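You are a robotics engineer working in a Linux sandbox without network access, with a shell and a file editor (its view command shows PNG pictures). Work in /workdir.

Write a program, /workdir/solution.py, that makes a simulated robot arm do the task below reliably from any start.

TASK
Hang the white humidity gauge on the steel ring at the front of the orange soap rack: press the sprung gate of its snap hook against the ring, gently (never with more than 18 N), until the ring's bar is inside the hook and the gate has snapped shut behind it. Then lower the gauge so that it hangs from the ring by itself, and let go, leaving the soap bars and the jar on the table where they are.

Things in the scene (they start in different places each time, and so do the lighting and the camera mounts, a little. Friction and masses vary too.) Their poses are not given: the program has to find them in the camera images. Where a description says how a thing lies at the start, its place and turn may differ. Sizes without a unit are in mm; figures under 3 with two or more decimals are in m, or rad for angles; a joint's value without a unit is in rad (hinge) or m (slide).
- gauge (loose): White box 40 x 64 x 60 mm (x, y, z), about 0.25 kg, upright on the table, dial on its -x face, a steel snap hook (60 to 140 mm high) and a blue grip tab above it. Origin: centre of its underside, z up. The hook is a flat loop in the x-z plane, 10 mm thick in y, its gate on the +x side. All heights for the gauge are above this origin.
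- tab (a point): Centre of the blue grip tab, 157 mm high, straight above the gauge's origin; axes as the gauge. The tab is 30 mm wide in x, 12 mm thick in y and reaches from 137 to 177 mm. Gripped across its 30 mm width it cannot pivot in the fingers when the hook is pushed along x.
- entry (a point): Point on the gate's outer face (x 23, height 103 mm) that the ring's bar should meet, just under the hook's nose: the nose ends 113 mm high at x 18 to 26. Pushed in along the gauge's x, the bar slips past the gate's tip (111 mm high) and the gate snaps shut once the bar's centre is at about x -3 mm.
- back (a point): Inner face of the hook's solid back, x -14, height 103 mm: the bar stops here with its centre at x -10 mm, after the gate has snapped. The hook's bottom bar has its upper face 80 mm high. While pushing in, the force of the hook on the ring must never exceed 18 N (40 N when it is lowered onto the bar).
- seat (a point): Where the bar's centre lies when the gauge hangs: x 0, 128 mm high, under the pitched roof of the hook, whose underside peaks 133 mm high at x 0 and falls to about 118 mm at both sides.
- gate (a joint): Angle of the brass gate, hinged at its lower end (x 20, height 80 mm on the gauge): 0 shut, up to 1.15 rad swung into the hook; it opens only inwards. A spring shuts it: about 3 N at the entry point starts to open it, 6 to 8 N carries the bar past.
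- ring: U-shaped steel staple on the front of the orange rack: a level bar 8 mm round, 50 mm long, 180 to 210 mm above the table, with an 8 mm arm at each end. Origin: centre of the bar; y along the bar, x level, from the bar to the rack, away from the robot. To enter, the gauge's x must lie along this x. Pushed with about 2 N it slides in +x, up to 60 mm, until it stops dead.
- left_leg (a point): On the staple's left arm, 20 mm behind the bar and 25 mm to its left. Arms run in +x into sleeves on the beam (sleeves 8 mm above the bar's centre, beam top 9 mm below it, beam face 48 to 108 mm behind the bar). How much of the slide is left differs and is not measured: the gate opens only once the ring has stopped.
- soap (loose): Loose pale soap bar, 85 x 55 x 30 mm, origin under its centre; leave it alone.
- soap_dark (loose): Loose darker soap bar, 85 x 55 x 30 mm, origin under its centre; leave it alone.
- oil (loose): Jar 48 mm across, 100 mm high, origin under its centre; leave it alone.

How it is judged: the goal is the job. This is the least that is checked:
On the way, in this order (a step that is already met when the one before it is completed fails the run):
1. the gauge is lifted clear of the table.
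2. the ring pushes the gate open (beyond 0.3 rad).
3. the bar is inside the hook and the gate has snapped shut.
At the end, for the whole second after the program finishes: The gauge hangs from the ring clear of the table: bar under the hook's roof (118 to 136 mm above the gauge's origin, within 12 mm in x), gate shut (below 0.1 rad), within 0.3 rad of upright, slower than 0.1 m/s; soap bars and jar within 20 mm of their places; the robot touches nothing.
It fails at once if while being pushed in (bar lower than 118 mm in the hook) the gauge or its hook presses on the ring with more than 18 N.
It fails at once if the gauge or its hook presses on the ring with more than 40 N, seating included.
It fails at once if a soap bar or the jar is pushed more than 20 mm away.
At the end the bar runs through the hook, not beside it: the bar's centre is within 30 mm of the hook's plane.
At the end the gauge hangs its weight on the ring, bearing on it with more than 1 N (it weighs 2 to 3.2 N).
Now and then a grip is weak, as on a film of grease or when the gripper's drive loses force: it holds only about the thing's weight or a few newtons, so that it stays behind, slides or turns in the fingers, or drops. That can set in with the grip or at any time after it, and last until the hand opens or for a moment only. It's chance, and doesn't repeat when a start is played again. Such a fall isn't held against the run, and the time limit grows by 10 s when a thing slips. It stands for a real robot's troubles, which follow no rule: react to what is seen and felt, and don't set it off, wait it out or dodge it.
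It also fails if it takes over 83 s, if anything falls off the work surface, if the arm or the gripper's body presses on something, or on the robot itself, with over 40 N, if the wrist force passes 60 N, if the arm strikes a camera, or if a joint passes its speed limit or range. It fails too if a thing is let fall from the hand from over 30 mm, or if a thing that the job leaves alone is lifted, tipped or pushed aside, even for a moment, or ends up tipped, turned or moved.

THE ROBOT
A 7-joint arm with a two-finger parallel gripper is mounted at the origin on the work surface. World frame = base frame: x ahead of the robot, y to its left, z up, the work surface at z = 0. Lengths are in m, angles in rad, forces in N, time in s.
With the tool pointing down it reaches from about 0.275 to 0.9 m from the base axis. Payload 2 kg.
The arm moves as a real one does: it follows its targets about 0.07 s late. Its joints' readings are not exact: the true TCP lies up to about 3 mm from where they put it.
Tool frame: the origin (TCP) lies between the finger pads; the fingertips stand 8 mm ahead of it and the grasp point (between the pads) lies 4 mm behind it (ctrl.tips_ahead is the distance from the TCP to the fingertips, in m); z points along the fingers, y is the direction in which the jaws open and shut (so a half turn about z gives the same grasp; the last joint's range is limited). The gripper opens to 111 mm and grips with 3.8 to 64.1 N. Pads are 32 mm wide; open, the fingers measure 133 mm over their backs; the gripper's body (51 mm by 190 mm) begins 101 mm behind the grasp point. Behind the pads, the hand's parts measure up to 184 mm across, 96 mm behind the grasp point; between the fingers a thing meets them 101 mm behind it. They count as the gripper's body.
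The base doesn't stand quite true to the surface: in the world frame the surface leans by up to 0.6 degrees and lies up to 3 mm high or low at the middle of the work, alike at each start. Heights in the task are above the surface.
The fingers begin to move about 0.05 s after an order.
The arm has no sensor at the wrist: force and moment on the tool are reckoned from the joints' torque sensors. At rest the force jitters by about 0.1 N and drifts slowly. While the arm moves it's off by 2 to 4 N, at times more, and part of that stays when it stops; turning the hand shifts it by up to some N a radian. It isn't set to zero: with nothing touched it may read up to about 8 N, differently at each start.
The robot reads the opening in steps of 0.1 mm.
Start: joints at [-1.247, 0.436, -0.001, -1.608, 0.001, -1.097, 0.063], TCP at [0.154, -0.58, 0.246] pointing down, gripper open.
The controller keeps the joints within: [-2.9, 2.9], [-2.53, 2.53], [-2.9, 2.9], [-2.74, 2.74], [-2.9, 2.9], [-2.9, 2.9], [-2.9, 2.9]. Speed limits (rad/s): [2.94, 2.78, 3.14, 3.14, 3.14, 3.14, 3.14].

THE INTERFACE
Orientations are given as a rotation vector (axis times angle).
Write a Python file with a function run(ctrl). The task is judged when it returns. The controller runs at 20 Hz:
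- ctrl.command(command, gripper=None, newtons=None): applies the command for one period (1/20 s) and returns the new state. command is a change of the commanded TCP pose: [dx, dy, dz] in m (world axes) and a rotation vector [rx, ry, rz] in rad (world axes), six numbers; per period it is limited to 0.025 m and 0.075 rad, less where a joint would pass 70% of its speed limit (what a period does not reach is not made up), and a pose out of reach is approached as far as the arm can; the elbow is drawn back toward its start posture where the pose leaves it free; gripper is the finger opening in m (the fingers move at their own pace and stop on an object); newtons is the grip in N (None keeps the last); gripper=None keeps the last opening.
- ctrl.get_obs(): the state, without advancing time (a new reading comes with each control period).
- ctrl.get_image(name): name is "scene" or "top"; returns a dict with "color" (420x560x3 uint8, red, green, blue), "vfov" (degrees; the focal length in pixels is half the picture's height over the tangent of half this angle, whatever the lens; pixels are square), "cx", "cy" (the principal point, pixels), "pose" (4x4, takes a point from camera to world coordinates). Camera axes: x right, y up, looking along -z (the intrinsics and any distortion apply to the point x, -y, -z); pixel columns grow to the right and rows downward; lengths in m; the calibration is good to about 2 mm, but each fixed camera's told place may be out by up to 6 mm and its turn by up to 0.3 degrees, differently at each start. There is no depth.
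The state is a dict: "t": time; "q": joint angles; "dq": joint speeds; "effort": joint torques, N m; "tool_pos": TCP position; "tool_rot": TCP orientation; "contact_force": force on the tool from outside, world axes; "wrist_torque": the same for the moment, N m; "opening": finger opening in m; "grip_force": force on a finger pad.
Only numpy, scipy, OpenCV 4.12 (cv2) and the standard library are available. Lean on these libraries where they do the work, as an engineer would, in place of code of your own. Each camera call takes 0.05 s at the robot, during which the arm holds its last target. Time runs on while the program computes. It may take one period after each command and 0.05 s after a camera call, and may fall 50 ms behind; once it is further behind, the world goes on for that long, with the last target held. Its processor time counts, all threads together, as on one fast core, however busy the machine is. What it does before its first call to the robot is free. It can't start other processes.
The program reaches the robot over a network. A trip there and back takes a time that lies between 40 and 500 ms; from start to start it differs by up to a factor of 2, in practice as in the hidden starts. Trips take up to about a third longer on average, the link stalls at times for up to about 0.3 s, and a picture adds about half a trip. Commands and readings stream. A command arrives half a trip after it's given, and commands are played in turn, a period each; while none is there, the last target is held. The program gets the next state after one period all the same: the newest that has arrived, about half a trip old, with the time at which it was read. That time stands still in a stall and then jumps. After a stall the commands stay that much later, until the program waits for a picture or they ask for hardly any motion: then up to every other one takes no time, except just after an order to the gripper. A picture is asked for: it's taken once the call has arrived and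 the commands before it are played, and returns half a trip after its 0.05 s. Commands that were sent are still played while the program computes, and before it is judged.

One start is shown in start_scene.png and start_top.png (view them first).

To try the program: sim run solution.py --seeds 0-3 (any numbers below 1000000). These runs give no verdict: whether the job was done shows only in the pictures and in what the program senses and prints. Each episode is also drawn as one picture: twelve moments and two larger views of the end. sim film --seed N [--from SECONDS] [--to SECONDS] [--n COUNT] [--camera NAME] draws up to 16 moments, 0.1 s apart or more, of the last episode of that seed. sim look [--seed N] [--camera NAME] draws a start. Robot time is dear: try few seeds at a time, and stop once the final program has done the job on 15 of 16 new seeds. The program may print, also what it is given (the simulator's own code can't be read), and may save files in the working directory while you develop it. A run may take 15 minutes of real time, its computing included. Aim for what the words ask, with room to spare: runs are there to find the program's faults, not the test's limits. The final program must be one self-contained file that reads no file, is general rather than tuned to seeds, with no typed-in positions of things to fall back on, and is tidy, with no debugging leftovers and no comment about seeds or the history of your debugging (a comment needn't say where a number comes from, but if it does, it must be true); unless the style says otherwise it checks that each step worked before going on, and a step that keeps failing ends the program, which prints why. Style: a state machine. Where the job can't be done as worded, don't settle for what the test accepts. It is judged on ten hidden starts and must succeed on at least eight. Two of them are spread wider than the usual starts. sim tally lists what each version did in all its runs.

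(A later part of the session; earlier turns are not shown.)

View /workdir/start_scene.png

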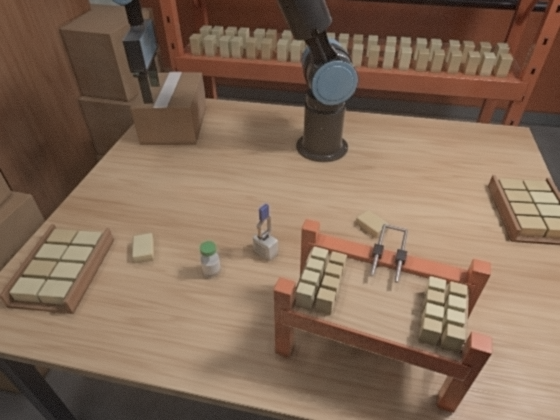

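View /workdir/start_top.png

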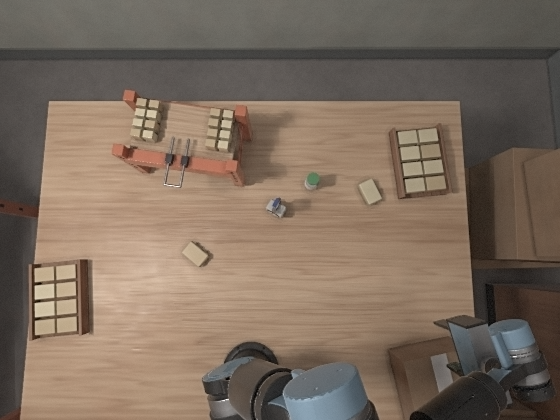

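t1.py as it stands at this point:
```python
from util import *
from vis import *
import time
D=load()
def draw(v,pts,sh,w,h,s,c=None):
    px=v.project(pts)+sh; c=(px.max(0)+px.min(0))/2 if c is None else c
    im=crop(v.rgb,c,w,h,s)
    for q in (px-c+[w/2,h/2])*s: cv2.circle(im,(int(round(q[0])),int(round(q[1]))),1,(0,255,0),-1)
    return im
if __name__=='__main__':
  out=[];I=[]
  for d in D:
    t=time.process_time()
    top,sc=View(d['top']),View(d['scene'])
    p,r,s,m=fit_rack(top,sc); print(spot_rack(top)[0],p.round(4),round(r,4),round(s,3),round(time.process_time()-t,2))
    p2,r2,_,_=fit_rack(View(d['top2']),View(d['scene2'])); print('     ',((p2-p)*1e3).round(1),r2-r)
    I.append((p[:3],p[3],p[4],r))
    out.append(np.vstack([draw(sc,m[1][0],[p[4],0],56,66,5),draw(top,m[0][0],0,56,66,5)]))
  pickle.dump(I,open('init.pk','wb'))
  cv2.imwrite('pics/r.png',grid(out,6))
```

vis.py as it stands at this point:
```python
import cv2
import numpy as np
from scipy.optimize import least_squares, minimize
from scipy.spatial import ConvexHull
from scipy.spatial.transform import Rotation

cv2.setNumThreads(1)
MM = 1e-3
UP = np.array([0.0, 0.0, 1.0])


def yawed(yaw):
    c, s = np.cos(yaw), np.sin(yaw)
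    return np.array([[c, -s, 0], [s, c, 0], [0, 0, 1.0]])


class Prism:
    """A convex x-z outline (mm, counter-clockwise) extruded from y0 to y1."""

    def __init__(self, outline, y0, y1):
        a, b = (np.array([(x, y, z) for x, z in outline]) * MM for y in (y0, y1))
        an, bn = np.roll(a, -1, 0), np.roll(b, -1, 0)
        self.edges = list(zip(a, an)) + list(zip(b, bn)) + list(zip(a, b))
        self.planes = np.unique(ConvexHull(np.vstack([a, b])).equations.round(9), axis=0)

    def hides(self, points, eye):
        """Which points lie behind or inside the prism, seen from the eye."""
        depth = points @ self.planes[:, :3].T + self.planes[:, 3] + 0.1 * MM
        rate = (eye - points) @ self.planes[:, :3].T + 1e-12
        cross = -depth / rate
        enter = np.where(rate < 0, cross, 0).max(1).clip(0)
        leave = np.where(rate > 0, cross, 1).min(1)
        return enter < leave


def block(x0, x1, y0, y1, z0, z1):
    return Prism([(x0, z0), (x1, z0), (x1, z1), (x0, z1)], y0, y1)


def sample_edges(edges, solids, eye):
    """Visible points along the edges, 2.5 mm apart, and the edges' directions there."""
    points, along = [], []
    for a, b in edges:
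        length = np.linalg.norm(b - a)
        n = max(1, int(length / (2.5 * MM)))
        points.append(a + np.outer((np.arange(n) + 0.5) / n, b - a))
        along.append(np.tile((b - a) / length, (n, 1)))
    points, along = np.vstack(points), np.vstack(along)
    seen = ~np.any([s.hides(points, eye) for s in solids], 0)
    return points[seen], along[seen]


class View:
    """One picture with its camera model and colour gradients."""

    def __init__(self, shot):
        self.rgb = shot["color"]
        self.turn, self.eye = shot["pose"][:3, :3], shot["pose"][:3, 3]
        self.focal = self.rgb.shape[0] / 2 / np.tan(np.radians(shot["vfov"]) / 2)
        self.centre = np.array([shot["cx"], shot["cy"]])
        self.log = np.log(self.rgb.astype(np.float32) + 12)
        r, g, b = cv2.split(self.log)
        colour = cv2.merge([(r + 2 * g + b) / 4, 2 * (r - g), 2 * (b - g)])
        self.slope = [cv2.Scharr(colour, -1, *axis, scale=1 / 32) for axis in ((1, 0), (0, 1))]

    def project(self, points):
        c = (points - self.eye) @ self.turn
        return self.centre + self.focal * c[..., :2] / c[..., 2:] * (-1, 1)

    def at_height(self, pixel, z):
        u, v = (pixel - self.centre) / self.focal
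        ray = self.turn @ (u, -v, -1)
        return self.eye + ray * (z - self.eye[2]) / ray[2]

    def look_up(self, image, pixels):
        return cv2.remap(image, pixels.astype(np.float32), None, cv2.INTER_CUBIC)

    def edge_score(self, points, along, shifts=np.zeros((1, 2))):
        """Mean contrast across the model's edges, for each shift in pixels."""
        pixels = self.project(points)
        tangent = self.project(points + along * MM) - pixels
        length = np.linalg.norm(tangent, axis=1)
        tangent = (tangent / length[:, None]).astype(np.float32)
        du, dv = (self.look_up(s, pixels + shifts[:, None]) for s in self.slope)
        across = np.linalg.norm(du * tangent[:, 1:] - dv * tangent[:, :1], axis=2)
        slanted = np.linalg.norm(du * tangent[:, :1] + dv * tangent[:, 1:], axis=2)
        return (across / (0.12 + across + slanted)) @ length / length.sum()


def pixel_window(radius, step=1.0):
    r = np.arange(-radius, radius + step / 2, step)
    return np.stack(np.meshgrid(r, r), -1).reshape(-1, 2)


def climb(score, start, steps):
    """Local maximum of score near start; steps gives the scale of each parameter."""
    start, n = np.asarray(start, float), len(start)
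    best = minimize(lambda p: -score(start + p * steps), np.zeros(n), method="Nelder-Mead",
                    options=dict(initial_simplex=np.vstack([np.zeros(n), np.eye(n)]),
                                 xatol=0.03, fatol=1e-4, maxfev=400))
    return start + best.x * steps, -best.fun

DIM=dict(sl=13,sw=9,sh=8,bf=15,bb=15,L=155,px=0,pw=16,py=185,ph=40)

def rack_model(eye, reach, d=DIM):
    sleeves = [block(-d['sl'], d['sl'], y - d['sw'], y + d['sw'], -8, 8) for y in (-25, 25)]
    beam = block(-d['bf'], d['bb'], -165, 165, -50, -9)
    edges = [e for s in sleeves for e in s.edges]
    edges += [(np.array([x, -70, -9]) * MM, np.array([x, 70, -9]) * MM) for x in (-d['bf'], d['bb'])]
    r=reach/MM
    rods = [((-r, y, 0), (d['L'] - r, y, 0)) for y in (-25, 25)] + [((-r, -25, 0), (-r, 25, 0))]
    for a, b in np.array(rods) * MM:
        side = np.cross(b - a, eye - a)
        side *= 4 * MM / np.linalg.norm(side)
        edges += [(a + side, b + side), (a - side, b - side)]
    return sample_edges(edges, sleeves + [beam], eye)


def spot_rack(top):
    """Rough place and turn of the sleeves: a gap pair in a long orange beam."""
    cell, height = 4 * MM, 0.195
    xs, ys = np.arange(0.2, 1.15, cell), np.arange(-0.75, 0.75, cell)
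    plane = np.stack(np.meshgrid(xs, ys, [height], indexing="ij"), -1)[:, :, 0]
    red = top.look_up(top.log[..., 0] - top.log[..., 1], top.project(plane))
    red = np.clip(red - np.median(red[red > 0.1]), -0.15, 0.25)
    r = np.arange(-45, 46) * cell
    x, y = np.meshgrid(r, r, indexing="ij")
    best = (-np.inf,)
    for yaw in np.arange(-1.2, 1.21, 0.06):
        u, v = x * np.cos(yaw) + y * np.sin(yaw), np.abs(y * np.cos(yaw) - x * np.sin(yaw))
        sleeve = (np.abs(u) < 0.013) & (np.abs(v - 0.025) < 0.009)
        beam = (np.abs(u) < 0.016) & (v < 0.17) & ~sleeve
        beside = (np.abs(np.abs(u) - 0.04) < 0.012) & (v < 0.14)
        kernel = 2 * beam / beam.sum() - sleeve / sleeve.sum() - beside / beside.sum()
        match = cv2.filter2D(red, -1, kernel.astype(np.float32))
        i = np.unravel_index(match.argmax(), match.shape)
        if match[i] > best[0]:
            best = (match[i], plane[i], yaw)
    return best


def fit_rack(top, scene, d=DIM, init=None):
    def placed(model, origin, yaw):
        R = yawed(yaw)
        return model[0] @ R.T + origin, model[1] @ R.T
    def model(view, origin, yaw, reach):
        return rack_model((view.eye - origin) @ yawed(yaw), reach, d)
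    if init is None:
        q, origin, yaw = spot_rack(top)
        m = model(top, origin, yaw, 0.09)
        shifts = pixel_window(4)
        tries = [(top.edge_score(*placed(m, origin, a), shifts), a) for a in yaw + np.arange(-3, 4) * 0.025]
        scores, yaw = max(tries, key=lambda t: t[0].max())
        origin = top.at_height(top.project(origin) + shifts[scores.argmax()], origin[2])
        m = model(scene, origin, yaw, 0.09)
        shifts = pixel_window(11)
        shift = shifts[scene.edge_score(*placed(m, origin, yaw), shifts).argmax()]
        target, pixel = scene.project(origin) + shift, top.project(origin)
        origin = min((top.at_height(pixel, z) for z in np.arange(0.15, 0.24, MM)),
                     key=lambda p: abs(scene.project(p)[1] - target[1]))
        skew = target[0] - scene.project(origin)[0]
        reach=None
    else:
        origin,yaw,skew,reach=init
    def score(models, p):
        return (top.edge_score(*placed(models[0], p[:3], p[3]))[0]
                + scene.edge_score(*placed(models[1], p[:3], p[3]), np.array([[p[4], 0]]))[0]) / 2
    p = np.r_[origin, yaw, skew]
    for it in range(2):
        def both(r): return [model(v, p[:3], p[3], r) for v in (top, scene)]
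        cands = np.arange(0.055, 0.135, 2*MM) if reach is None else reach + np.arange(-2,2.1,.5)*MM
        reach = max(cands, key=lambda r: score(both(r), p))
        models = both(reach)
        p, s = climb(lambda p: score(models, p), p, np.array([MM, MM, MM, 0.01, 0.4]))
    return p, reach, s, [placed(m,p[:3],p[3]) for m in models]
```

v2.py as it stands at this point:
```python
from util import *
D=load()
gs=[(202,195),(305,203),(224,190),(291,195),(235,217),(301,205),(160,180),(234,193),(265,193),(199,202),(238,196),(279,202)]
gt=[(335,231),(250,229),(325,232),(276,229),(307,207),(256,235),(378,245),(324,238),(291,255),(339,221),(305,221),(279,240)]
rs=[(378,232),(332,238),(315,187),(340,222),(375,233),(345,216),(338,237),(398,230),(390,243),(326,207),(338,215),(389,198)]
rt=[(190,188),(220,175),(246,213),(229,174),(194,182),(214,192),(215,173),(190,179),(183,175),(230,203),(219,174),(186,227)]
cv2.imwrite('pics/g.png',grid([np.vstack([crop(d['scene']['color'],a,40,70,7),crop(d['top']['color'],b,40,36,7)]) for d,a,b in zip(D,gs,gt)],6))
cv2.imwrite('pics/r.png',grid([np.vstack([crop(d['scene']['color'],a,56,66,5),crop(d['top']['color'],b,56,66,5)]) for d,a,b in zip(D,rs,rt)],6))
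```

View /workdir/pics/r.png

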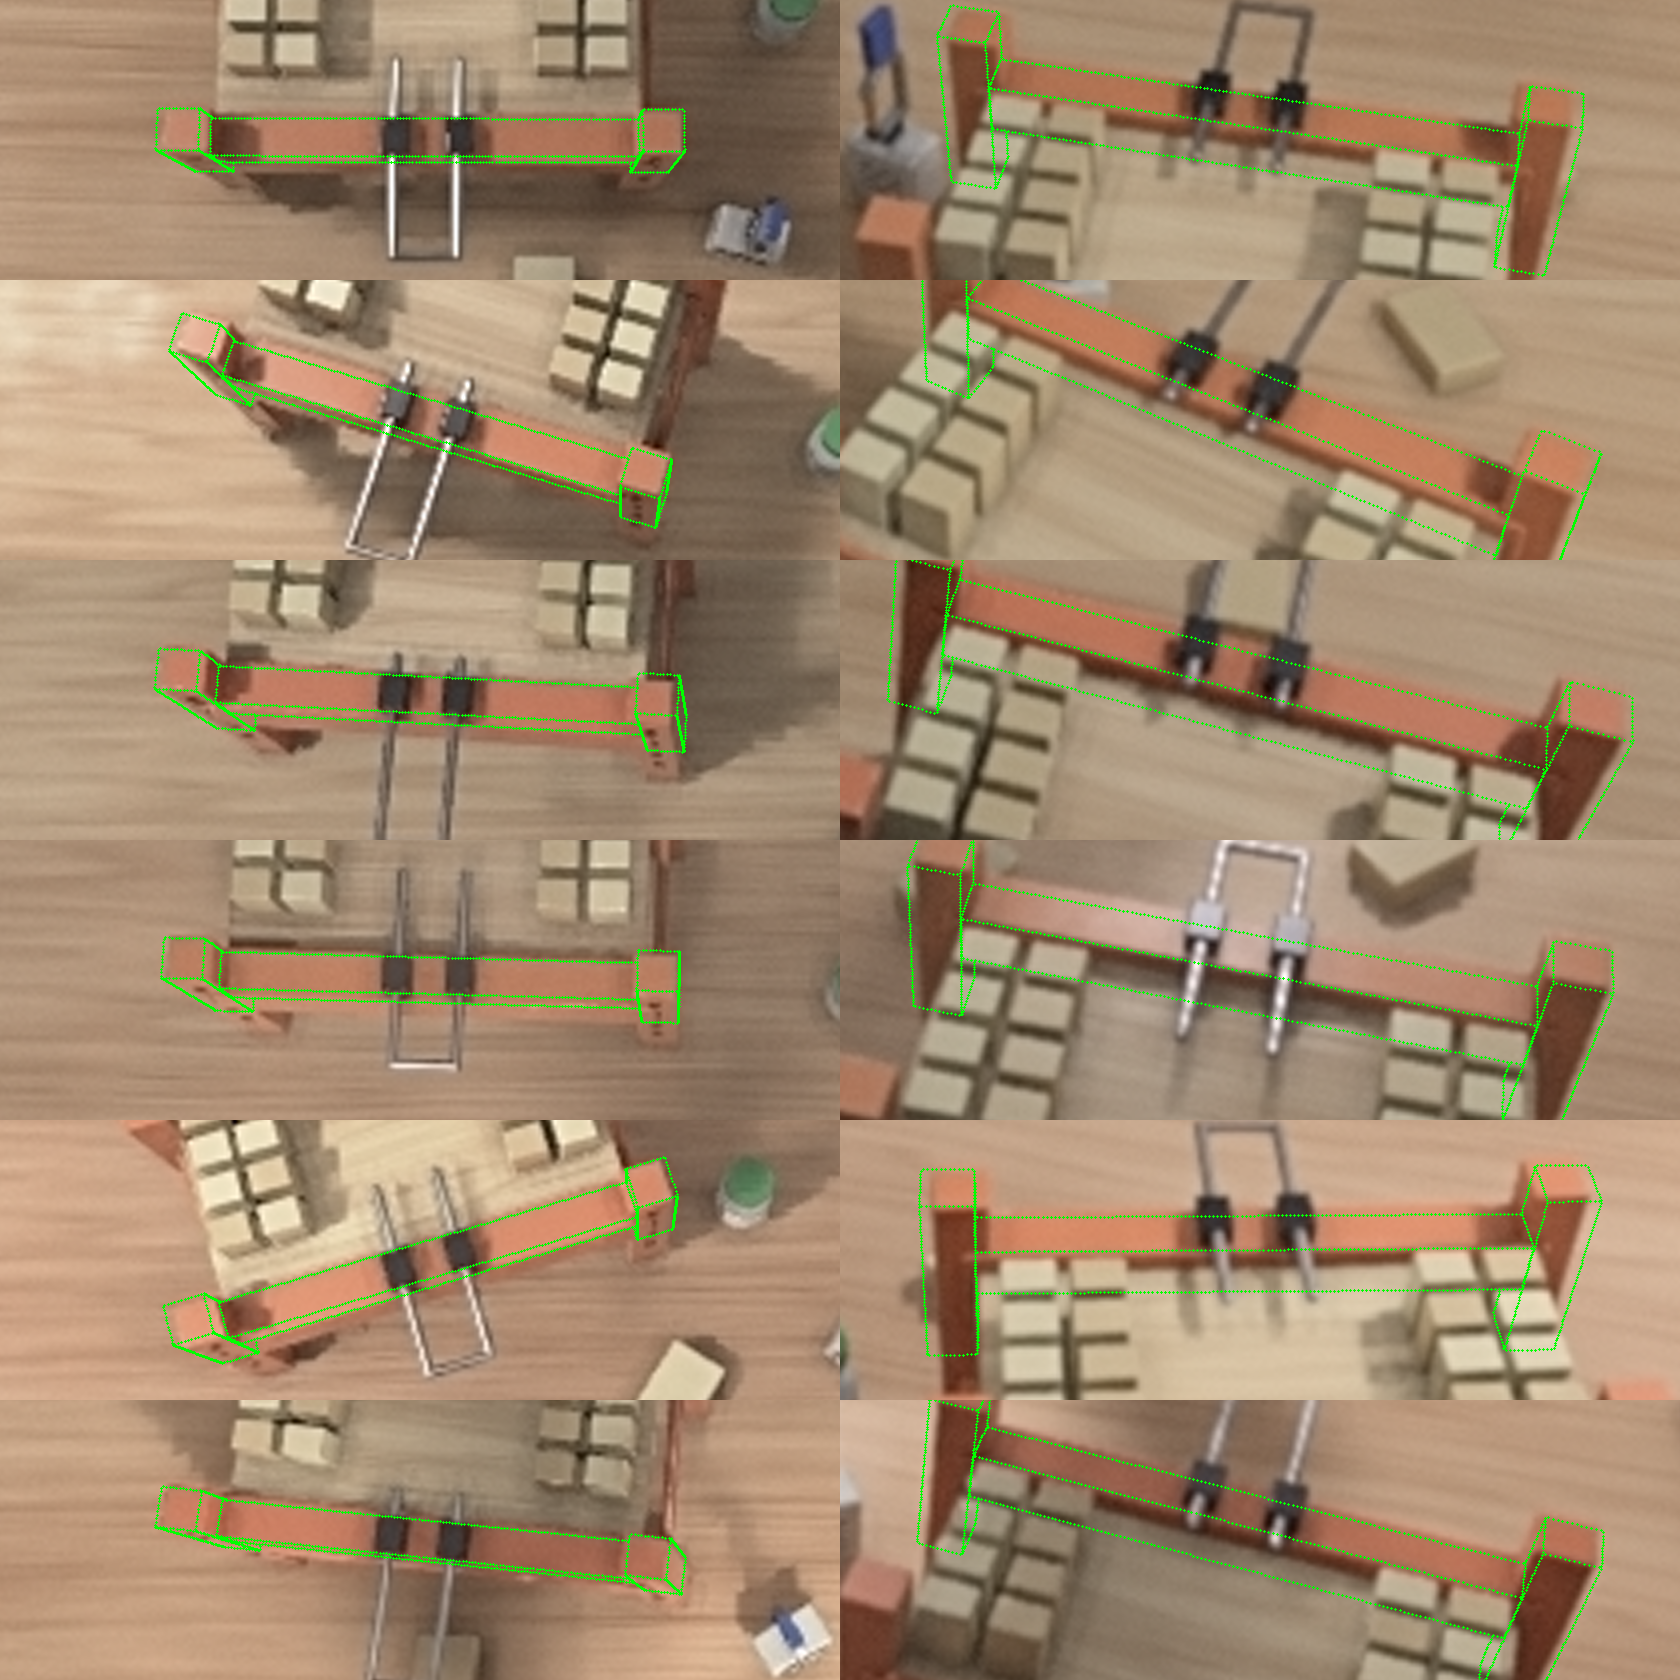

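```bash
cd /workdir; python3 - <<'E'
s=open('vis.py').read()
s=s.replace("DIM=dict(sl=13,sw=9,sh=8,bf=15,bb=15,L=155,px=0,pw=16,py=185,ph=40)","DIM=dict(sl=13,sw=9,sh=8,bf=15,bb=15,L=155,rw=4,ay=25)")
s=s.replace("side *= 4 * MM","side *= d['rw'] * MM").replace("np.array([x, -70, -9]) * MM, np.array([x, 70, -9])","np.array([x, -90, -9]) * MM, np.array([x, 90, -9])")
s=s.replace("for y in (-25, 25)","for y in (-d['ay'], d['ay'])").replace("y + d['sw'], -8, 8)","y + d['sw'], -8, d['sh'])")
open('vis.py','w').write(s)
E
cat > t3.py <<'E'
from t1 import *
from multiprocessing import Pool
I=pickle.load(open('init.pk','rb'))
I[4]=(I[4][0]+[.0072,.0047,-.0239],I[4][1],-.4,.129)
V=[(View(d['top']),View(d['scene'])) for d in D]
def ev(a):
    k,x=a; d=dict(DIM);d[k]=x
    return np.mean([fit_rack(*v,d,i)[2] for v,i in zip(V,I)])
with Pool(4) as P:
  for k,xs in dict(rw=[3.5,4,4.5,5],sl=[12,13,14,15],sw=[8,9,10,11],bf=[12,13.5,15,16.5],bb=[13.5,15,16.5,18],sh=[6,7,8,9]).items():
    r=P.map(ev,[(k,x) for x in xs]);print(k,xs,np.round(r,4),flush=True)
E
OMP_NUM_THREADS=1 python3 t3.py
```

```text
rw [3.5, 4, 4.5, 5] [0.4507 0.4456 0.4398 0.4313]
sl [12, 13, 14, 15] [0.4432 0.4456 0.4465 0.4464]
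sw [8, 9, 10, 11] [0.4428 0.4456 0.4469 0.4465]
bf [12, 13.5, 15, 16.5] [0.4364 0.4402 0.4456 0.4506]
bb [13.5, 15, 16.5, 18] [0.4363 0.4456 0.4535 0.4614]
sh [6, 7, 8, 9] [0.4429 0.4444 0.4456 0.4464]
```

```bash
cd /workdir; sed -i 's/^DIM=.*/DIM=dict(sl=14,sw=10,sh=8,bf=16,bb=18,L=155,rw=3.5,ay=25)/' vis.py
python3 - <<'E'
s=open('t3.py').read()
s=s.replace("np.mean([fit_rack(*v,d,i)[2] for v,i in zip(V,I)])","([fit_rack(*v,d,i)[2] for v,i in zip(V,I)])")
s=s[:s.index("  for k,xs")]+"""  for k,xs in dict(rw=[2.5,3,3.5,4],sl=[12,13,14,15],bf=[13,14,15,16,17,18,19,20],bb=[15,16,17,18,19,20,21,22],L=[148,152,156,160],ay=[24,25,26,27]).items():
    r=np.array(P.map(ev,[(k,x) for x in xs]));print(k,xs,np.round(r.mean(1),4),np.array(xs)[r.argmax(0)],flush=True)
"""
open('t3.py','w').write(s)
E
OMP_NUM_THREADS=1 python3 t3.py
```

```text
rw [2.5, 3, 3.5, 4] [0.4674 0.4704 0.4709 0.4664] [3.  4.  3.  3.5 3.  3.  3.5 3.5 3.  3.5 3.5 3. ]
sl [12, 13, 14, 15] [0.4671 0.4703 0.4709 0.4709] [15 14 13 15 13 14 15 15 13 14 15 15]
bf [13, 14, 15, 16, 17, 18, 19, 20] [0.4619 0.4647 0.4676 0.4709 0.4739 0.4767 0.4789 0.48  ] [20 20 20 20 20 20 20 19 20 20 20 19]
bb [15, 16, 17, 18, 19, 20, 21, 22] [0.4565 0.4616 0.467  0.4709 0.4742 0.4772 0.4785 0.4782] [22 22 21 22 21 19 20 21 20 22 22 22]
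L [148, 152, 156, 160] [0.4716 0.4715 0.471  0.4686] [156 148 148 156 156 156 152 148 148 152 152 148]
ay [24, 25, 26, 27] [0.4623 0.4709 0.4629 0.4413] [25 25 25 25 25 25 25 25 25 25 25 25]
```

```bash
cd /workdir; python3 - <<'E'
s=open('vis.py').read()
s=s[:s.index("DIM=dict")]
s=s.replace('''        colour = cv2.merge''','''        self.red, self.cool = r - g, b - r
        self.cool -= np.median(self.cool[140:280, 140:420])
        colour = cv2.merge''').replace("self.log = np.log(self.rgb.astype(np.float32) + 12)\n        r, g, b = cv2.split(self.log)","r, g, b = cv2.split(np.log(self.rgb.astype(np.float32) + 12))")
s+='''
# ---------------------------------------------------------------- the rack
# Rack frame: origin midway between the sleeves at the bar's height, axes as the ring's.
SLEEVES = [block(-14, 14, y - 10, y + 10, -8, 8) for y in (-25, 25)]
BEAM = block(-20, 20, -170, 170, -50, -9)
RACK_BULK = [block(-23, 230, -205, 205, -60, -6),
             block(30, 200, 70, 175, -30, 28), block(30, 200, -175, -70, -30, 28)]
RACK_BULK += [block(x - 22, x + 22, y - 26, y + 26, -220, 34) for x in (0, 205) for y in (-185, 185)]
ARM_LENGTH = 150
SHORTEST_REACH = 0.068  # from the sleeves' centre to the bar at its stop


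class Rack:
    """Pose of the sleeves, and how far the bar reaches out in front of them."""

    def __init__(self, top, scene):
        self.origin, self.yaw = self.spot(top)
        self.reach = 0.1
        tries = [(top.edge_score(*self.outline(top, yaw=a), pixel_window(3)), a)
                 for a in self.yaw + np.arange(-3, 4) * 0.02]
        scores, self.yaw = max(tries, key=lambda t: t[0].max())
        pixel = top.project(self.origin) + pixel_window(3)[scores.argmax()]
        self.origin = top.at_height(pixel, self.origin[2])
        self.fit_reach([top], np.arange(0.06, 0.136, 2 * MM))

        shifts = pixel_window(11)
        scores = scene.edge_score(*self.outline(scene), shifts)
        sleeves = np.array([(x, y, 0.008) for x in (-0.008, 0, 0.008) for y in (-0.025, 0.025)])
        pixels = scene.project(self.to_world(sleeves)) + shifts[:, None]
        scores -= 0.2 * scene.look_up(scene.red, pixels).mean(1)
        target = scene.project(self.origin) + shifts[scores.argmax()]
        self.origin = min((top.at_height(pixel, z) for z in np.arange(0.15, 0.24, MM)),
                          key=lambda p: abs(scene.project(p)[1] - target[1]))
        self.skew = target[0] - scene.project(self.origin)[0]
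        for _ in range(2):
            self.fit_pose(top, scene)
            self.fit_reach([top], self.reach + np.arange(-4, 5) * 0.5 * MM)
        self.pixels = {"top": top.project(self.origin),
                       "scene": scene.project(self.origin) + (self.skew, 0)}

    @staticmethod
    def spot(top):
        """Rough place and turn: two gaps side by side in a long orange beam."""
        cell = 4 * MM
        xs, ys = np.arange(0.2, 1.15, cell), np.arange(-0.75, 0.75, cell)
        plane = np.stack(np.meshgrid(xs, ys, [0.195], indexing="ij"), -1)[:, :, 0]
        red = top.look_up(top.red, top.project(plane))
        red = np.clip(red - np.median(red[red > 0.1]), -0.15, 0.25)
        x, y = np.mgrid[-45:46, -45:46] * cell
        found = []
        for yaw in np.arange(-1.2, 1.21, 0.06):
            u = np.abs(x * np.cos(yaw) + y * np.sin(yaw))
            v = np.abs(y * np.cos(yaw) - x * np.sin(yaw))
            sleeve = (u < 0.014) & (np.abs(v - 0.025) < 0.01)
            beam = (u < 0.02) & (v < 0.17) & ~sleeve
            beside = (np.abs(u - 0.044) < 0.012) & (v < 0.14)
            kernel = 2 * beam / beam.sum() - sleeve / sleeve.sum() - beside / beside.sum()
            match = cv2.filter2D(red, -1, kernel.astype(np.float32))
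            found.append((match.max(), plane[np.unravel_index(match.argmax(), match.shape)], yaw))
        return max(found, key=lambda f: f[0])[1:]

    def to_world(self, points):
        return points @ yawed(self.yaw).T + self.origin

    def to_rack(self, points):
        return (points - self.origin) @ yawed(self.yaw)

    def model(self, view, reach):
        eye, r = self.to_rack(view.eye), reach / MM
        edges = [e for s in SLEEVES for e in s.edges]
        edges += [np.array([(x, -90, -9), (x, 90, -9)]) * MM for x in (-20, 20)]
        rods = [((-r, y, 0), (ARM_LENGTH - r, y, 0)) for y in (-25, 25)] + [((-r, -25, 0), (-r, 25, 0))]
        for a, b in np.array(rods) * MM:
            side = np.cross(b - a, eye - a)
            side *= 3.5 * MM / np.linalg.norm(side)
            edges += [(a + side, b + side), (a - side, b - side)]
        return sample_edges(edges, SLEEVES + [BEAM], eye)

    def outline(self, view, yaw=None, reach=None):
        model = self.model(view, self.reach if reach is None else reach)
        return placed(model, self.origin, self.yaw if yaw is None else yaw)

    def fit_reach(self, views, choices):
        self.reach = max(choices, key=lambda r: sum(v.edge_score(*self.outline(v, reach=r))[0] for v in views))

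    def fit_pose(self, top, scene):
        models = self.model(top, self.reach), self.model(scene, self.reach)

        def score(p):
            return (top.edge_score(*placed(models[0], p[:3], p[3]))[0]
                    + scene.edge_score(*placed(models[1], p[:3], p[3]), np.array([[p[4], 0]]))[0]) / 2

        p, self.score = climb(score, np.r_[self.origin, self.yaw, self.skew], [MM, MM, MM, 0.01, 0.5])
        self.origin, self.yaw, self.skew = p[:3], p[3], p[4]

    def hides(self, points, eye):
        return np.any([s.hides(self.to_rack(points), self.to_rack(eye)) for s in RACK_BULK], 0)


def placed(model, origin, yaw):
    R = yawed(yaw)
    return model[0] @ R.T + origin, model[1] @ R.T


# ---------------------------------------------------------------- the gauge
CASE, TAB = block(-20, 20, -32, 32, 0, 60), block(-15, 15, -6, 6, 137, 177)
HOOK = [block(-22, -14, -5, 5, 72, 122), block(-22, 24, -5, 5, 72, 80), block(-12, 12, -5, 5, 60, 72),
        block(17, 23, -4, 4, 80, 112), block(18, 26, -5, 5, 113, 124),
        Prism([(0, 133), (20, 118), (26, 124), (0, 142)], -5, 5),
        Prism([(0, 133), (0, 142), (-22, 124), (-16, 118)], -5, 5)]
GAUGE = [CASE, TAB] + HOOK
CASE_CORE = np.mgrid[-15:16:10, -26:27:13, 6:57:10].reshape(3, -1).T * MM
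TAB_CORE = np.mgrid[-12:13:6, -3:4:6, 141:176:6].reshape(3, -1).T * MM
GAUGE_CENTRE = np.array([0, 0, 0.08])


class GaugeMatcher:
    """Scores poses of the gauge in one view, using the parts visible at a guessed pose."""

    def __init__(self, view, rack, origin, turn, fingers=()):
        self.view = view
        eye = (view.eye - origin) @ turn

        def in_sight(points):
            hidden = [f.hides(points, eye) for f in fingers]
            return ~np.any(hidden + [rack.hides(points @ turn.T + origin, view.eye)], 0)

        points, along = sample_edges([e for s in GAUGE for e in s.edges], GAUGE, eye)
        seen = in_sight(points)
        self.points, self.along, self.share = points[seen], along[seen], seen.mean()
        self.cores = [(core[in_sight(core)], cap) for core, cap in ((CASE_CORE, 0.3), (TAB_CORE, 0.7))]

    def tint(self, origin, turn, shifts=np.zeros((1, 2))):
        """How much cooler than the wood the case and the tab look, from 0 to 1."""
        values = [self.view.look_up(self.view.cool, self.view.project(core @ turn.T + origin) + shifts[:, None])
                  .clip(0, cap) / cap for core, cap in self.cores if len(core)]
        return np.hstack(values).mean(1) if values else np.zeros(len(shifts))

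    def score(self, origin, turn, shifts=np.zeros((1, 2))):
        if len(self.points) < 10:
            return np.zeros(len(shifts))
        edges = self.view.edge_score(self.points @ turn.T + origin, self.along @ turn.T, shifts)
        return edges + 0.25 * self.tint(origin, turn, shifts)

    def best_shift(self, origin, turn, radius):
        shifts = pixel_window(radius)
        start = shifts[self.score(origin, turn, shifts).argmax()]
        return climb(lambda s: self.score(origin, turn, s[None])[0], start, [0.5, 0.5])


def tab_candidates(top, count):
    """Pixels of the strongest small blue spots over the reachable table."""
    spots = cv2.GaussianBlur(top.cool, (0, 0), 2) - 1.5 * cv2.blur(top.cool.clip(0), (41, 41))
    peaks = np.argwhere((spots == cv2.dilate(spots, np.ones((15, 15)))) & (spots > 0.1))
    pixels = [p[::-1].astype(float) for p in sorted(peaks, key=lambda p: -spots[tuple(p)])]
    return [p for p in pixels if 0.25 < np.hypot(*top.at_height(p, 0.165)[:2]) < 0.9][:count]


def find_standing_gauge(top, scene, rack):
    found = []
    shifts = pixel_window(3)
    for pixel in tab_candidates(top, 3):
        origin = top.at_height(pixel, 0.165) * (1, 1, 0)
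        for yaw in np.arange(-1.5, 1.51, 0.15):
            scores = GaugeMatcher(top, rack, origin, yawed(yaw)).score(origin, yawed(yaw), shifts)
            found.append((scores.max(), top.at_height(pixel + shifts[scores.argmax()], 0.165) * (1, 1, 0), yaw))
    _, origin, yaw = max(found, key=lambda f: f[0])
    for _ in range(2):
        above, aside = (GaugeMatcher(v, rack, origin, yawed(yaw)) for v in (top, scene))
        shift, _ = aside.best_shift(origin, yawed(yaw), 8)

        def score(p):
            pose = np.r_[p[:2], 0], yawed(p[2])
            return above.score(*pose)[0] + aside.share * aside.score(*pose, p[None, 3:])[0]

        p, _ = climb(score, np.r_[origin[:2], yaw, shift], [1.5 * MM, 1.5 * MM, 0.05, 0.5, 0.5])
        origin, yaw, shift = np.r_[p[:2], 0], p[2], p[3:]
    return origin, yaw, shift, above, aside, sorted([round(f[0],2) for f in found])[::-1][:1], [round(max(f[0] for f in found[i:i+21]),2) for i in range(0,len(found),21)]
'''
open('vis.py','w').write(s)
E
cat > t4.py <<'E'
from t1 import *
out=[];o2=[]
for d in D:
    t=time.process_time()
    top,sc=View(d['top']),View(d['scene'])
    k=Rack(top,sc); t1=time.process_time()-t
    o,y,sh,a,b,_,c=find_standing_gauge(top,sc,k); t2=time.process_time()-t-t1
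    top2,sc2=View(d['top2']),View(d['scene2']);k2=Rack(top2,sc2);g2=find_standing_gauge(top2,sc2,k2)
    print(k.origin.round(4),round(k.yaw,3),round(k.reach,4),round(k.skew,1),round(k.score,2),((k2.origin-k.origin)*1e3).round(1),'|',o.round(3),round(y,2),sh.round(1),(g2[2]-sh).round(1),round(g2[1]-y,2),a.score(o,yawed(y)).round(2),b.score(o,yawed(y),sh[None]).round(2),round(b.share,2),np.array(c),round(t1,1),round(t2,1))
    out.append(np.vstack([draw(sc,k.outline(sc)[0],[k.skew,0],56,66,5),draw(top,k.outline(top)[0],0,56,66,5)]))
    o2.append(np.vstack([draw(sc,b.points@yawed(y).T+o,sh,40,70,7),draw(top,a.points@yawed(y).T+o,0,40,36,7)]))
cv2.imwrite('pics/r.png',grid(out,6));cv2.imwrite('pics/g.png',grid(o2,6))
E
OMP_NUM_THREADS=1 python3 t4.py
```

View /workdir/pics/r.png

View /workdir/pics/g.png

```text
[0.6672 0.2069 0.1787] 0.311 0.1055 -2.8 0.46 [-0.1  0.1 -0.1] | [ 0.494 -0.29   0.   ] 0.09 [-2.5  2.6] [0.  0.1] -0.0 [0.63] [0.57] 1.0 [0.62 0.46 0.39] 1.1 1.8
[0.6837 0.0823 0.1955] -0.243 0.0805 1.5 0.46 [-0.3  0.2 -0.1] | [ 0.511 -0.003  0.   ] 0.09 [ 0.4 -3.9] [0. 0.] -0.0 [0.69] [0.61] 0.74 [0.65 0.5  0.38] 1.1 2.0
[0.5658 0.0073 0.2053] 0.016 0.0955 1.0 0.55 [-0.2  0.1 -0.1] | [ 0.507 -0.273  0.   ] -0.24 [ 2.5 -0. ] [-0. -0.] -0.0 [0.68] [0.64] 0.81 [0.68 0.49 0.43] 0.8 1.4
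[0.6978 0.0724 0.2017] -0.272 0.1265 0.3 0.53 [ 0.1 -0.1 -0.1] | [ 0.491 -0.069  0.   ] 0.25 [0.6 0.7] [0.1 0. ] -0.0 [0.69] [0.65] 0.76 [0.7  0.5  0.38] 0.7 1.3
[0.689  0.168  0.1938] -0.067 0.121 -0.7 0.49 [-0.4 -0.1 -0.1] | [ 0.577 -0.2    0.   ] -0.54 [-1.5 -0.1] [ 0.  -0.1] -0.01 [0.64] [0.61] 1.0 [0.63 0.47 0.39] 0.7 1.3
[0.6241 0.1167 0.2128] -0.071 0.0935 0.3 0.46 [-0.1  0.1 -0.9] | [ 0.487 -0.002  0.   ] 0.45 [-0.2 -1. ] [-0.2 -0. ] -0.0 [0.67] [0.53] 0.29 [0.66 0.49 0.33] 0.7 1.1
[0.6714 0.1005 0.188 ] -0.016 0.074 -0.3 0.45 [-0.2 -0.   0. ] | [ 0.461 -0.454  0.   ] 0.27 [0.1 1.8] [0.  0.2] 0.01 [0.56] [0.52] 1.0 [0.54 0.41 0.34] 0.7 1.3
[0.6825 0.1908 0.2023] -0.31 0.1095 1.2 0.48 [-0.2 -0.9 -0.2] | [ 0.479 -0.24   0.   ] 0.34 [ 1.9 -1.5] [-0.  0.] 0.0 [0.72] [0.65] 1.0 [0.71 0.49 0.19] 0.8 1.4
[0.6626 0.2002 0.1822] 0.214 0.0785 0.3 0.49 [ 0.1 -0.1 -0. ] | [ 0.416 -0.163  0.   ] -0.45 [0.7 1.9] [-0.   0.1] -0.0 [0.66] [0.46] 1.0 [0.65 0.46 0.27] 0.7 1.4
[0.6011 0.0646 0.2027] 0.284 0.089 0.0 0.49 [ 0.2  0.1 -0. ] | [ 0.54  -0.309  0.   ] -0.59 [ 1.3 -1.4] [-0. -0.] 0.0 [0.67] [0.59] 1.0 [0.66 0.5  0.38] 0.9 1.7
[0.6722 0.0924 0.2035] 0.152 0.098 3.2 0.44 [ 0.  -0.1 -0. ] | [ 0.514 -0.201  0.   ] -0.08 [1.3 0.9] [ 0.1 -0. ] -0.01 [0.68] [0.52] 0.86 [0.67 0.46 0.38] 0.8 1.7
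[0.5395 0.2083 0.1954] -0.111 0.117 -2.1 0.49 [-0.1  0.  -0.1] | [ 0.465 -0.084  0.   ] 0.52 [-1.9  0.5] [ 0.1 -0. ] -0.01 [0.7] [0.53] 1.0 [0.71 0.47 0.25] 0.9 1.7
```

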